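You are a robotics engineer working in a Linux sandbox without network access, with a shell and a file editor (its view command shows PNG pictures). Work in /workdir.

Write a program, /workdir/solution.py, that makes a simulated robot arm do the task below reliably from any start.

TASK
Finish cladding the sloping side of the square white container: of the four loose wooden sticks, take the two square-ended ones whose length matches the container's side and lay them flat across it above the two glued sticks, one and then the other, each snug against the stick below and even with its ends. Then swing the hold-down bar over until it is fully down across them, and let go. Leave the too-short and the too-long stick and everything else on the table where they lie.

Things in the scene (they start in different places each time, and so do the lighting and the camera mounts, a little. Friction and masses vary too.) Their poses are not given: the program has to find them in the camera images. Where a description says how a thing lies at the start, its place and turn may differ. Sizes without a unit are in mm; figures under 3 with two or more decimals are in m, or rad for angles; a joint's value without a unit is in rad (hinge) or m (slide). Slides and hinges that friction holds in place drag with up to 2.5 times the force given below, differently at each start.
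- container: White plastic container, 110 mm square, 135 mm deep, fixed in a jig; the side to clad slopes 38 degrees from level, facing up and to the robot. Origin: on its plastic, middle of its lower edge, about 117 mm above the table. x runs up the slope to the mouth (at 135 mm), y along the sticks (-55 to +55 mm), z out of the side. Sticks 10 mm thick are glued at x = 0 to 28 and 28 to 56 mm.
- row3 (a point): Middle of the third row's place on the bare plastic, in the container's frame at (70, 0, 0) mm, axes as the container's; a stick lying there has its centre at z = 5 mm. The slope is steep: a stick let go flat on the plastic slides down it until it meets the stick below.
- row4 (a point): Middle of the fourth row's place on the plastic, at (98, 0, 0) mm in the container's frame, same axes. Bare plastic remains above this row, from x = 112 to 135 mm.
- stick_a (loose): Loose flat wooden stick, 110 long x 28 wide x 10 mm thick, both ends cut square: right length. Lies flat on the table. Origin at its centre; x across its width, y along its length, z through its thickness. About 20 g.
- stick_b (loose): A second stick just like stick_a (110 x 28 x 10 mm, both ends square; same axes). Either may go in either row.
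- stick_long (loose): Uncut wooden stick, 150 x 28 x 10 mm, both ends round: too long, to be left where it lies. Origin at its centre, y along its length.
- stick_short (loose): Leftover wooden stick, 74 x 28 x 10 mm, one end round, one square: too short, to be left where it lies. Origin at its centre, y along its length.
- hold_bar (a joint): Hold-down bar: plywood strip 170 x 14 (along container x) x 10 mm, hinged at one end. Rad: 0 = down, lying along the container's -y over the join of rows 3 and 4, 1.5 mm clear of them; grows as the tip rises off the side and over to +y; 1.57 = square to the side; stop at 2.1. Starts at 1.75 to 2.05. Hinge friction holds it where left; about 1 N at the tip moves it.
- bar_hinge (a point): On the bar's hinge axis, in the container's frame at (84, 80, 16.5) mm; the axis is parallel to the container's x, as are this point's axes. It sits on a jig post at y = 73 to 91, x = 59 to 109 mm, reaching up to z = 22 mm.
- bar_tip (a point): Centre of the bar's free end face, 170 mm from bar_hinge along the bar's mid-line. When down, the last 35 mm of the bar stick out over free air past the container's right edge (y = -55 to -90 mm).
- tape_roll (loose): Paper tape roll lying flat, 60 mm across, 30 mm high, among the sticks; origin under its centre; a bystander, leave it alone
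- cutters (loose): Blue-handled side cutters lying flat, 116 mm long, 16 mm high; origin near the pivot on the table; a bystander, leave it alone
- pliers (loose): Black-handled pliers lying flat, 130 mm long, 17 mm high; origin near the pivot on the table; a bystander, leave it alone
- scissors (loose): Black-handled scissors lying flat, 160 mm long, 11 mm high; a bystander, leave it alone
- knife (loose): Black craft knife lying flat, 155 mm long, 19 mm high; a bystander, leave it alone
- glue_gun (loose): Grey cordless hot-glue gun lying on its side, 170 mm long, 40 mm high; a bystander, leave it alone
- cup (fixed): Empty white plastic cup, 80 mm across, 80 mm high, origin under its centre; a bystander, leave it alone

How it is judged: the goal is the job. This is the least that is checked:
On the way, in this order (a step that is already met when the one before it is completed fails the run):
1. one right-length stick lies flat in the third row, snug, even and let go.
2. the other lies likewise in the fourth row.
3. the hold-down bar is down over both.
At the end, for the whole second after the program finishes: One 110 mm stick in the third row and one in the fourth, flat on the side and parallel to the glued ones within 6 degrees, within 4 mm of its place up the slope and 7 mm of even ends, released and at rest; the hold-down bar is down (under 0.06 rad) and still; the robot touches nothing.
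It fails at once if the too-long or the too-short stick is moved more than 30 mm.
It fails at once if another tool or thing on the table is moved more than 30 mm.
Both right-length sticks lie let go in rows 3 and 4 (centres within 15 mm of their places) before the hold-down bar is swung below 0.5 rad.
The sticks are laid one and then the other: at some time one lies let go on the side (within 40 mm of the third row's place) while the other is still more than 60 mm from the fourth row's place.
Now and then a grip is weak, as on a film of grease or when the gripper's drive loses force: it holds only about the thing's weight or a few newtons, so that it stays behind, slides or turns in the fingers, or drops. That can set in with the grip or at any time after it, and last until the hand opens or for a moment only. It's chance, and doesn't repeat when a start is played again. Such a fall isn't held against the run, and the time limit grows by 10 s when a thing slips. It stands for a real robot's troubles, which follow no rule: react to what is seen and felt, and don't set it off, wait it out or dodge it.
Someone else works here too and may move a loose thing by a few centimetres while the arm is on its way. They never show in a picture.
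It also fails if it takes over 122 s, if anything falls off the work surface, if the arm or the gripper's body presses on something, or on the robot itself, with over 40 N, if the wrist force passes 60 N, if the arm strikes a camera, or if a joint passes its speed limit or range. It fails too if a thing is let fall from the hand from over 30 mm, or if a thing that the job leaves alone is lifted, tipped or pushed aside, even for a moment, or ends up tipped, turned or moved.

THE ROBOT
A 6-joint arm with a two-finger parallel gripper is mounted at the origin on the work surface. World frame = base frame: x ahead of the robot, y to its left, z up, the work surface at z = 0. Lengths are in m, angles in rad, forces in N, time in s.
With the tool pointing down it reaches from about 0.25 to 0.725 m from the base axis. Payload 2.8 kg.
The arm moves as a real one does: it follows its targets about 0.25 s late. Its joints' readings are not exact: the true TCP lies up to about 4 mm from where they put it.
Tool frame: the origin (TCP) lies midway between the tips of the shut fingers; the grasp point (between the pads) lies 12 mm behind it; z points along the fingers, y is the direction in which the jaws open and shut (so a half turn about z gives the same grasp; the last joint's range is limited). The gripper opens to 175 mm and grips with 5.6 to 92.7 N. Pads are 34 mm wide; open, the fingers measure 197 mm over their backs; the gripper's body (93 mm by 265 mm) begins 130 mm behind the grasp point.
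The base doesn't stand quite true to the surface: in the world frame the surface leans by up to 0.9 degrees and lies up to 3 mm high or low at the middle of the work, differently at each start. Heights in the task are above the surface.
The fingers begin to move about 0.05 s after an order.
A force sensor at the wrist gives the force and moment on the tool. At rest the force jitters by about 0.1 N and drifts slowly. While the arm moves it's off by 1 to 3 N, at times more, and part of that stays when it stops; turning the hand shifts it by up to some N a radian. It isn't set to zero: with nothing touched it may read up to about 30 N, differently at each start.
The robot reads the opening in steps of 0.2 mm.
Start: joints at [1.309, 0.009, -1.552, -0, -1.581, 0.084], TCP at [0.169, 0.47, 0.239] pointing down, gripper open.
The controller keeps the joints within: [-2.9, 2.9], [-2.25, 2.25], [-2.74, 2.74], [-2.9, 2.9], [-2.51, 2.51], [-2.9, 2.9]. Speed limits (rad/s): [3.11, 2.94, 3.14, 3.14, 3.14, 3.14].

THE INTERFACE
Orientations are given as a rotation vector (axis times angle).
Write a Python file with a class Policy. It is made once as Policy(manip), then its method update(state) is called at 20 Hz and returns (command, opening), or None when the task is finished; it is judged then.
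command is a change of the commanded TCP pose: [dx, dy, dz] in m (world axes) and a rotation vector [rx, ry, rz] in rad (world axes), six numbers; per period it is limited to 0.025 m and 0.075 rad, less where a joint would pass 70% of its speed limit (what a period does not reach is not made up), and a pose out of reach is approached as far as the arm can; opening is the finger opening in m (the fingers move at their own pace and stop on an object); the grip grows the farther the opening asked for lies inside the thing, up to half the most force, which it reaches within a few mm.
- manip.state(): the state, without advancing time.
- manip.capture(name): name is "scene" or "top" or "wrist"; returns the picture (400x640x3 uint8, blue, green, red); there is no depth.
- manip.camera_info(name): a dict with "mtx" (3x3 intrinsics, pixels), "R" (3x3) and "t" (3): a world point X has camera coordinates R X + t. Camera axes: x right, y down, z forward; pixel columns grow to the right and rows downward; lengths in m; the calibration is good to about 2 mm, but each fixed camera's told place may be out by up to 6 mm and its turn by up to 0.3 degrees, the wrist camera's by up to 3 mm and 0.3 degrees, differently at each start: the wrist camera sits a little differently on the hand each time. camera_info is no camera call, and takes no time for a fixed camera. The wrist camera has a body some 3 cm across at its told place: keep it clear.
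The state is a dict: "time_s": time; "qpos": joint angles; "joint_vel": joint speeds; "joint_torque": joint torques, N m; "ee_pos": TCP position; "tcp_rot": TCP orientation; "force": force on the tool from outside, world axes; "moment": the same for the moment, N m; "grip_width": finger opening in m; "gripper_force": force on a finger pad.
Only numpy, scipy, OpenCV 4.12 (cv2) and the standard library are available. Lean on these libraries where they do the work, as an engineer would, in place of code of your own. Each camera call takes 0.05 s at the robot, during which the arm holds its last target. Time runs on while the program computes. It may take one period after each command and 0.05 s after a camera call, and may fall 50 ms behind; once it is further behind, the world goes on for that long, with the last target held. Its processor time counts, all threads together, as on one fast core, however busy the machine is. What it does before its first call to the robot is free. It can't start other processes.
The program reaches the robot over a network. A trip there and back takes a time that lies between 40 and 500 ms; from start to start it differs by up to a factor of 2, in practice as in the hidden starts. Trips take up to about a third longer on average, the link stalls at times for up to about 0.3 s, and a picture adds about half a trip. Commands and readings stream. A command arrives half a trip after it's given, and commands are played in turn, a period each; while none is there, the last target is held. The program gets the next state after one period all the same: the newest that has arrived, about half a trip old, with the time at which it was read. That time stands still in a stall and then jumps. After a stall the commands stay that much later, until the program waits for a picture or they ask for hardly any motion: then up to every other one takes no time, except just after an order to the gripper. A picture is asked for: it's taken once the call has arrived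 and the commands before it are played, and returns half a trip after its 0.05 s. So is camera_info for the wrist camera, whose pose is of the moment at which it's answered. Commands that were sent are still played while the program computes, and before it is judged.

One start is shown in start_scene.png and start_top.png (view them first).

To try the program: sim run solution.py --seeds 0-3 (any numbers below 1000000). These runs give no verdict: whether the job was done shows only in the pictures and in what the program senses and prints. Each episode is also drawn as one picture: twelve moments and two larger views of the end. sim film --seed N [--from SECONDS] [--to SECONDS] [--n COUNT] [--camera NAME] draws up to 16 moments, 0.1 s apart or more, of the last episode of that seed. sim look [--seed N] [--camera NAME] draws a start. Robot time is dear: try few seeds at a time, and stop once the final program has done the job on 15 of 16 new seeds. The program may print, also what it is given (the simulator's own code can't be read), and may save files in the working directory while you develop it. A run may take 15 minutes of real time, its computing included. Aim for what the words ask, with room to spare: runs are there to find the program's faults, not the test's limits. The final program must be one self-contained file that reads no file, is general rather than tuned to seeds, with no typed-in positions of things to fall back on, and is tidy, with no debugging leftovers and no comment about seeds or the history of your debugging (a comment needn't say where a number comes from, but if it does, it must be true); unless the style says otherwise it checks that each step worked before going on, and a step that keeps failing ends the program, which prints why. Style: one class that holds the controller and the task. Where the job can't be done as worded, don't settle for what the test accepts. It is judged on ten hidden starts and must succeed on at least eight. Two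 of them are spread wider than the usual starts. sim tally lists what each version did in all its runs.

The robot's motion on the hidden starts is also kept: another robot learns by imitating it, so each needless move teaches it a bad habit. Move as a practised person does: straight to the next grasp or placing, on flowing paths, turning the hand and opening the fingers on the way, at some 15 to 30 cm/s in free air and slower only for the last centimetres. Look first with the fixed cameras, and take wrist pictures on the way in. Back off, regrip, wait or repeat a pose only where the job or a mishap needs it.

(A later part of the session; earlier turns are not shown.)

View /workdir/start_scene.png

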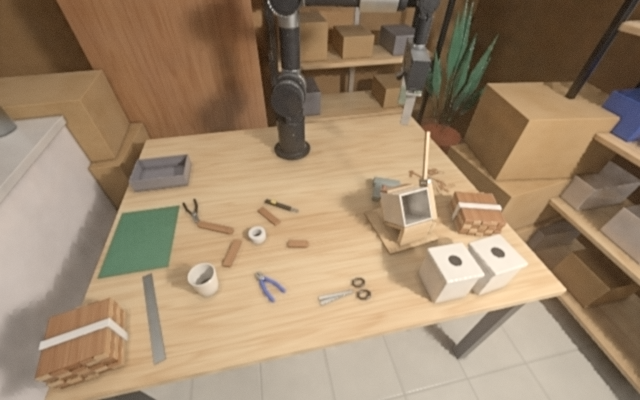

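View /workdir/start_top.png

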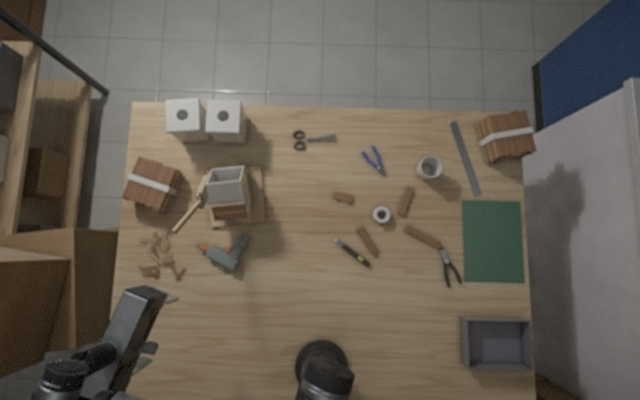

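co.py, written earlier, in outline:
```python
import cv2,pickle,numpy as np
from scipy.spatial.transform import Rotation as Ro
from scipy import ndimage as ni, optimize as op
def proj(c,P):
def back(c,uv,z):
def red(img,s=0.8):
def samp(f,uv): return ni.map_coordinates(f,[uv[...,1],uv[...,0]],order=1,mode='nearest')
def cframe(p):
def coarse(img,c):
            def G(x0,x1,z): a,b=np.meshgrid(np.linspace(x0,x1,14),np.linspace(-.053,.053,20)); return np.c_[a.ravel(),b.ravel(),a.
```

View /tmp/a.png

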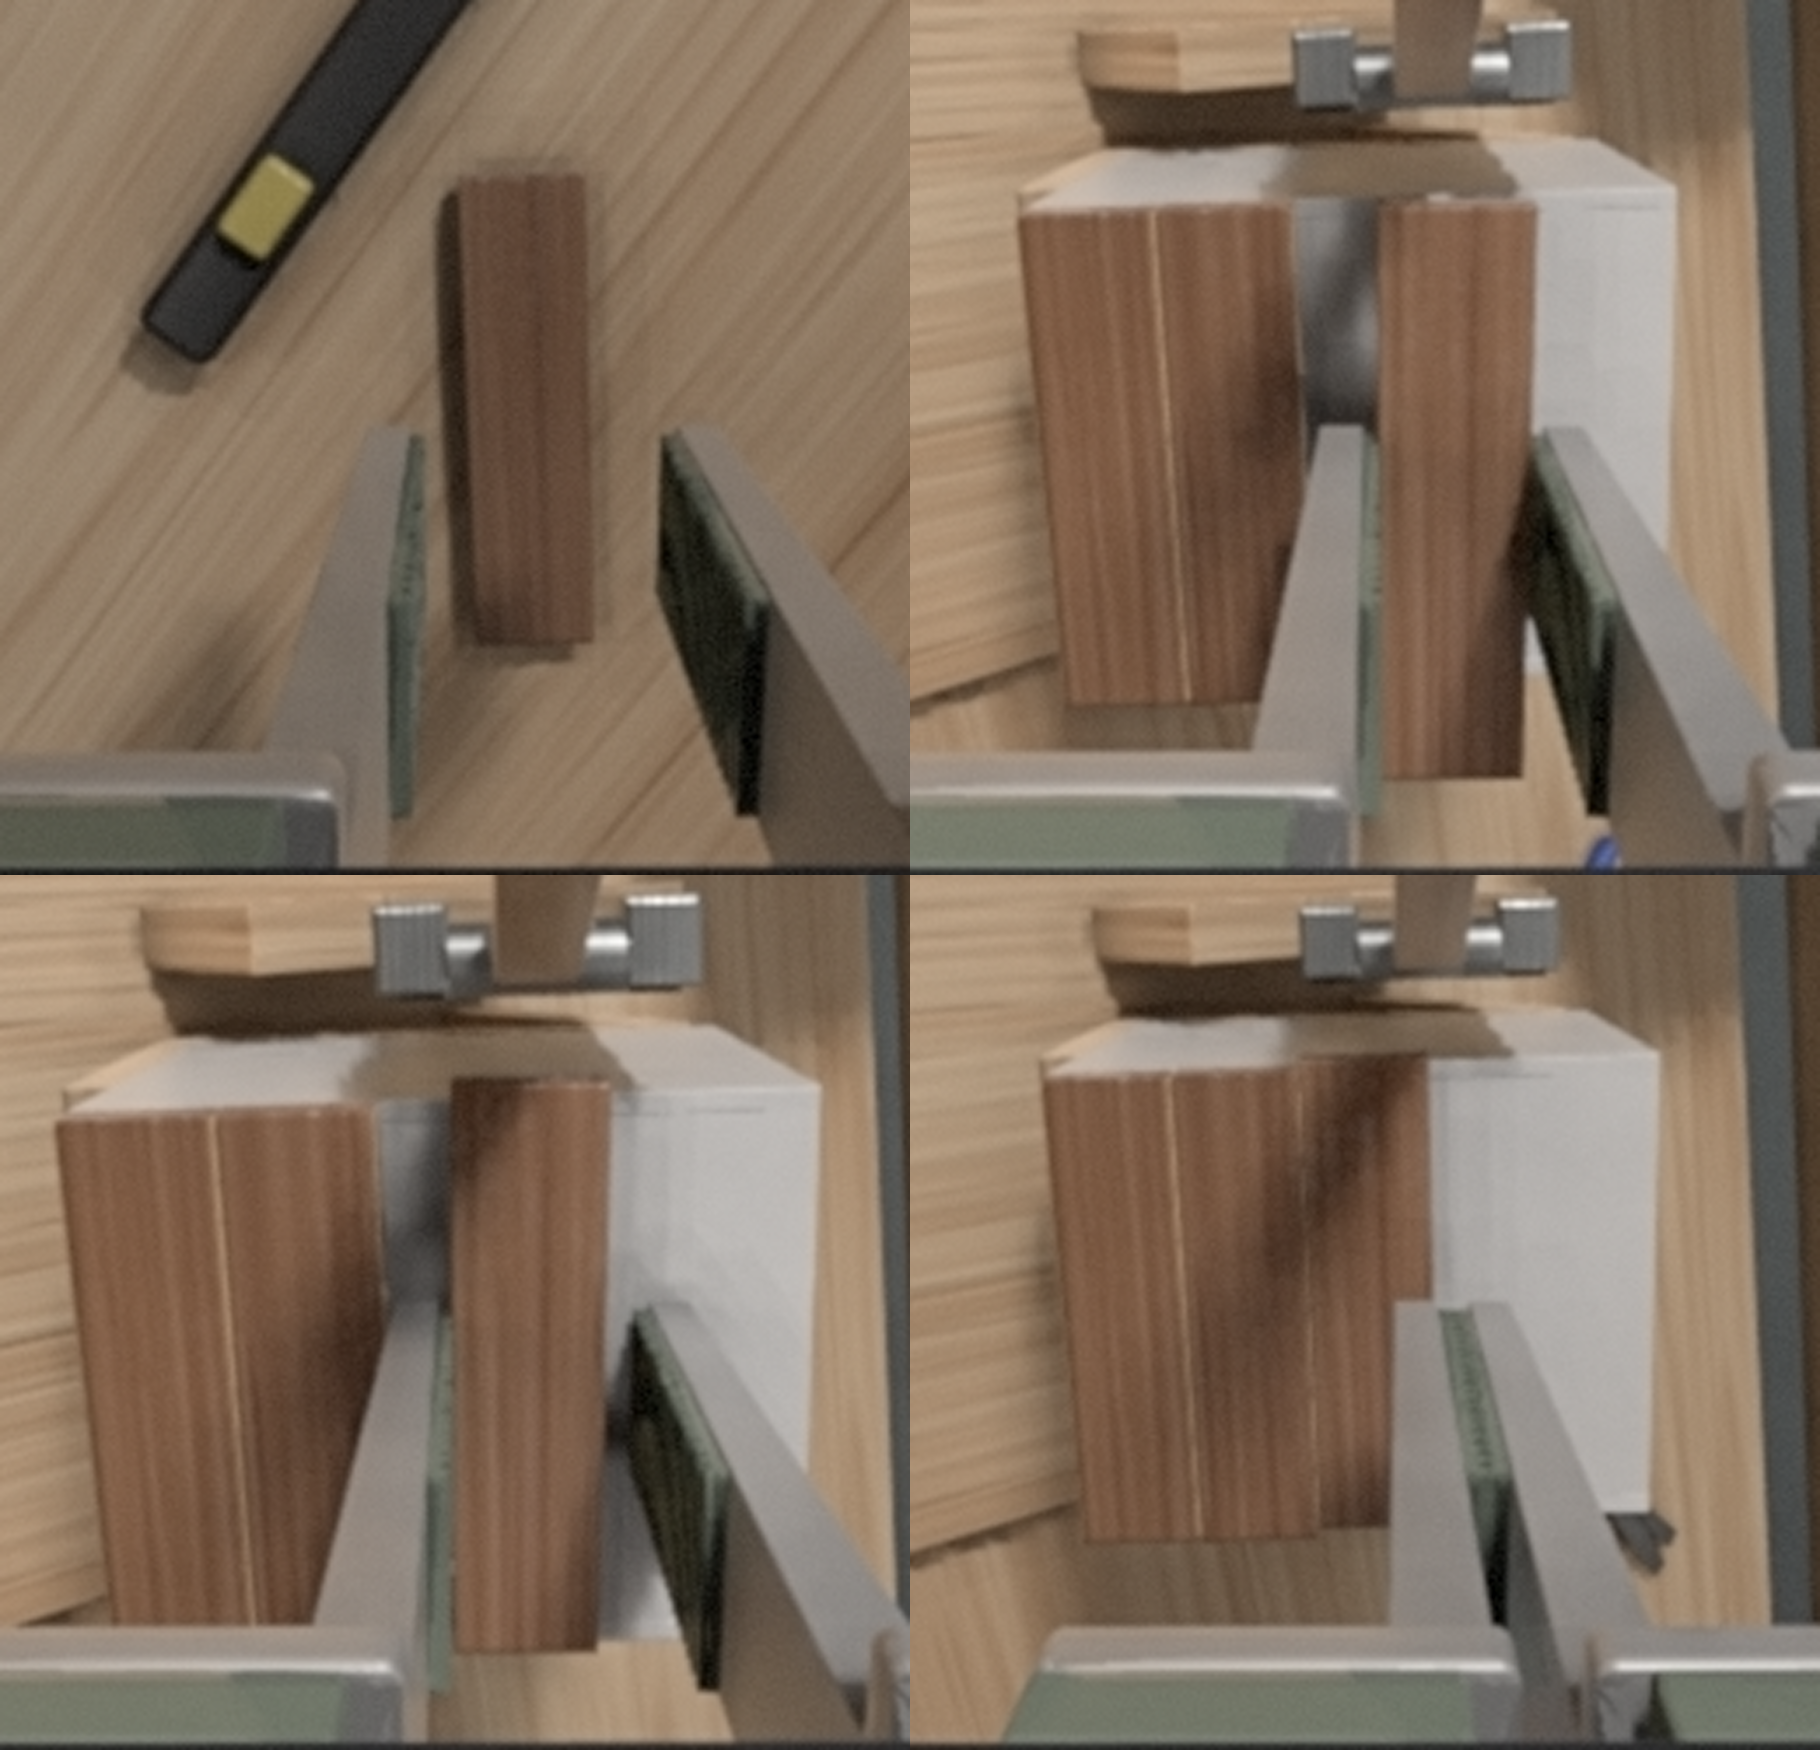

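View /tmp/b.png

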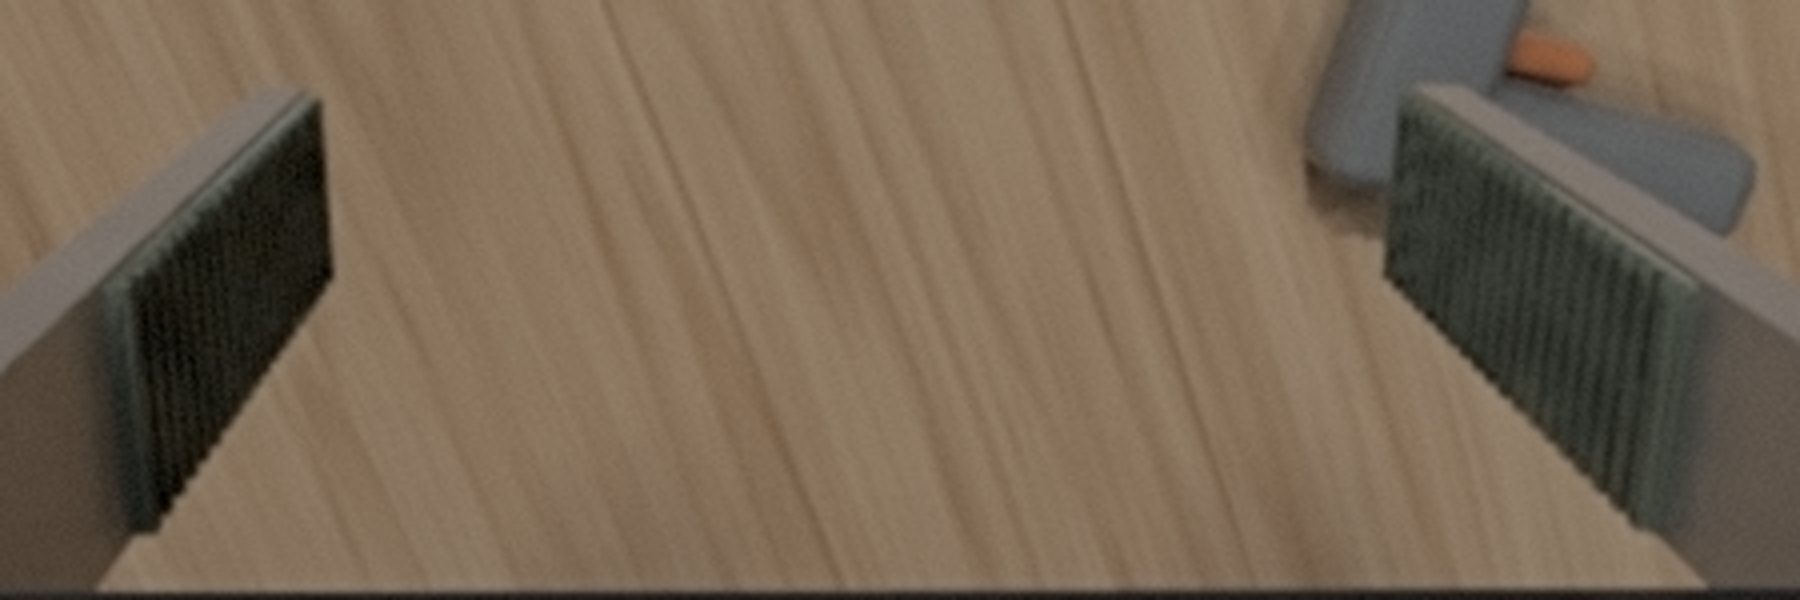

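```bash
cd /workdir; cat > t2.py <<'E'
from co import *
np.set_printoptions(suppress=True,linewidth=200,precision=2)
log,pics=pickle.load(open('e/x0.pkl','rb'))
W=[p for p in pics if p[0]=='wrist']
c=W[0][2];st=W[0][4];R=Ro.from_rotvec(st['tcp_rot']).as_matrix()
cam=dict(mtx=c['mtx'],R=c['R']@R,t=c['R']@st['ee_pos']+c['t'])
print(cam)
im=cv2.resize(W[0][1],None,fx=4,fy=4,interpolation=cv2.INTER_CUBIC)
for s in(-1,1):
  y=s*.0875
  q=proj(cam,np.array([[.017,y,0],[-.017,y,0],[-.017,y,-.06],[.017,y,-.06]]))
  cv2.polylines(im,[np.int32((q+.5)*4)],True,(0,255,0))
cv2.imwrite('/tmp/b.png',im[760:1400,500:2350])
D=[pickle.load(open(f'd/p{k}.pkl','rb')) for k in range(12)]
cv2.imwrite('/tmp/a.png',np.vstack([np.hstack([cv2.resize(d['wrist'][0][195:345,130:580],None,fx=1.4,fy=1.4) for d in D[i:i+3]]) for i in range(0,12,3)]))
E
python3 t2.py
```

View /tmp/b.png

View /tmp/a.png

```text
{'mtx': array([[384.51,   0.  , 321.3 ],
       [  0.  , 384.51, 196.26],
       [  0.  ,   0.  ,   1.  ]]), 'R': array([[ 0.  ,  1.  , -0.  ],
       [-0.97,  0.  , -0.24],
       [-0.24,  0.  ,  0.97]]), 't': array([0.02, 0.02, 0.26])}
```

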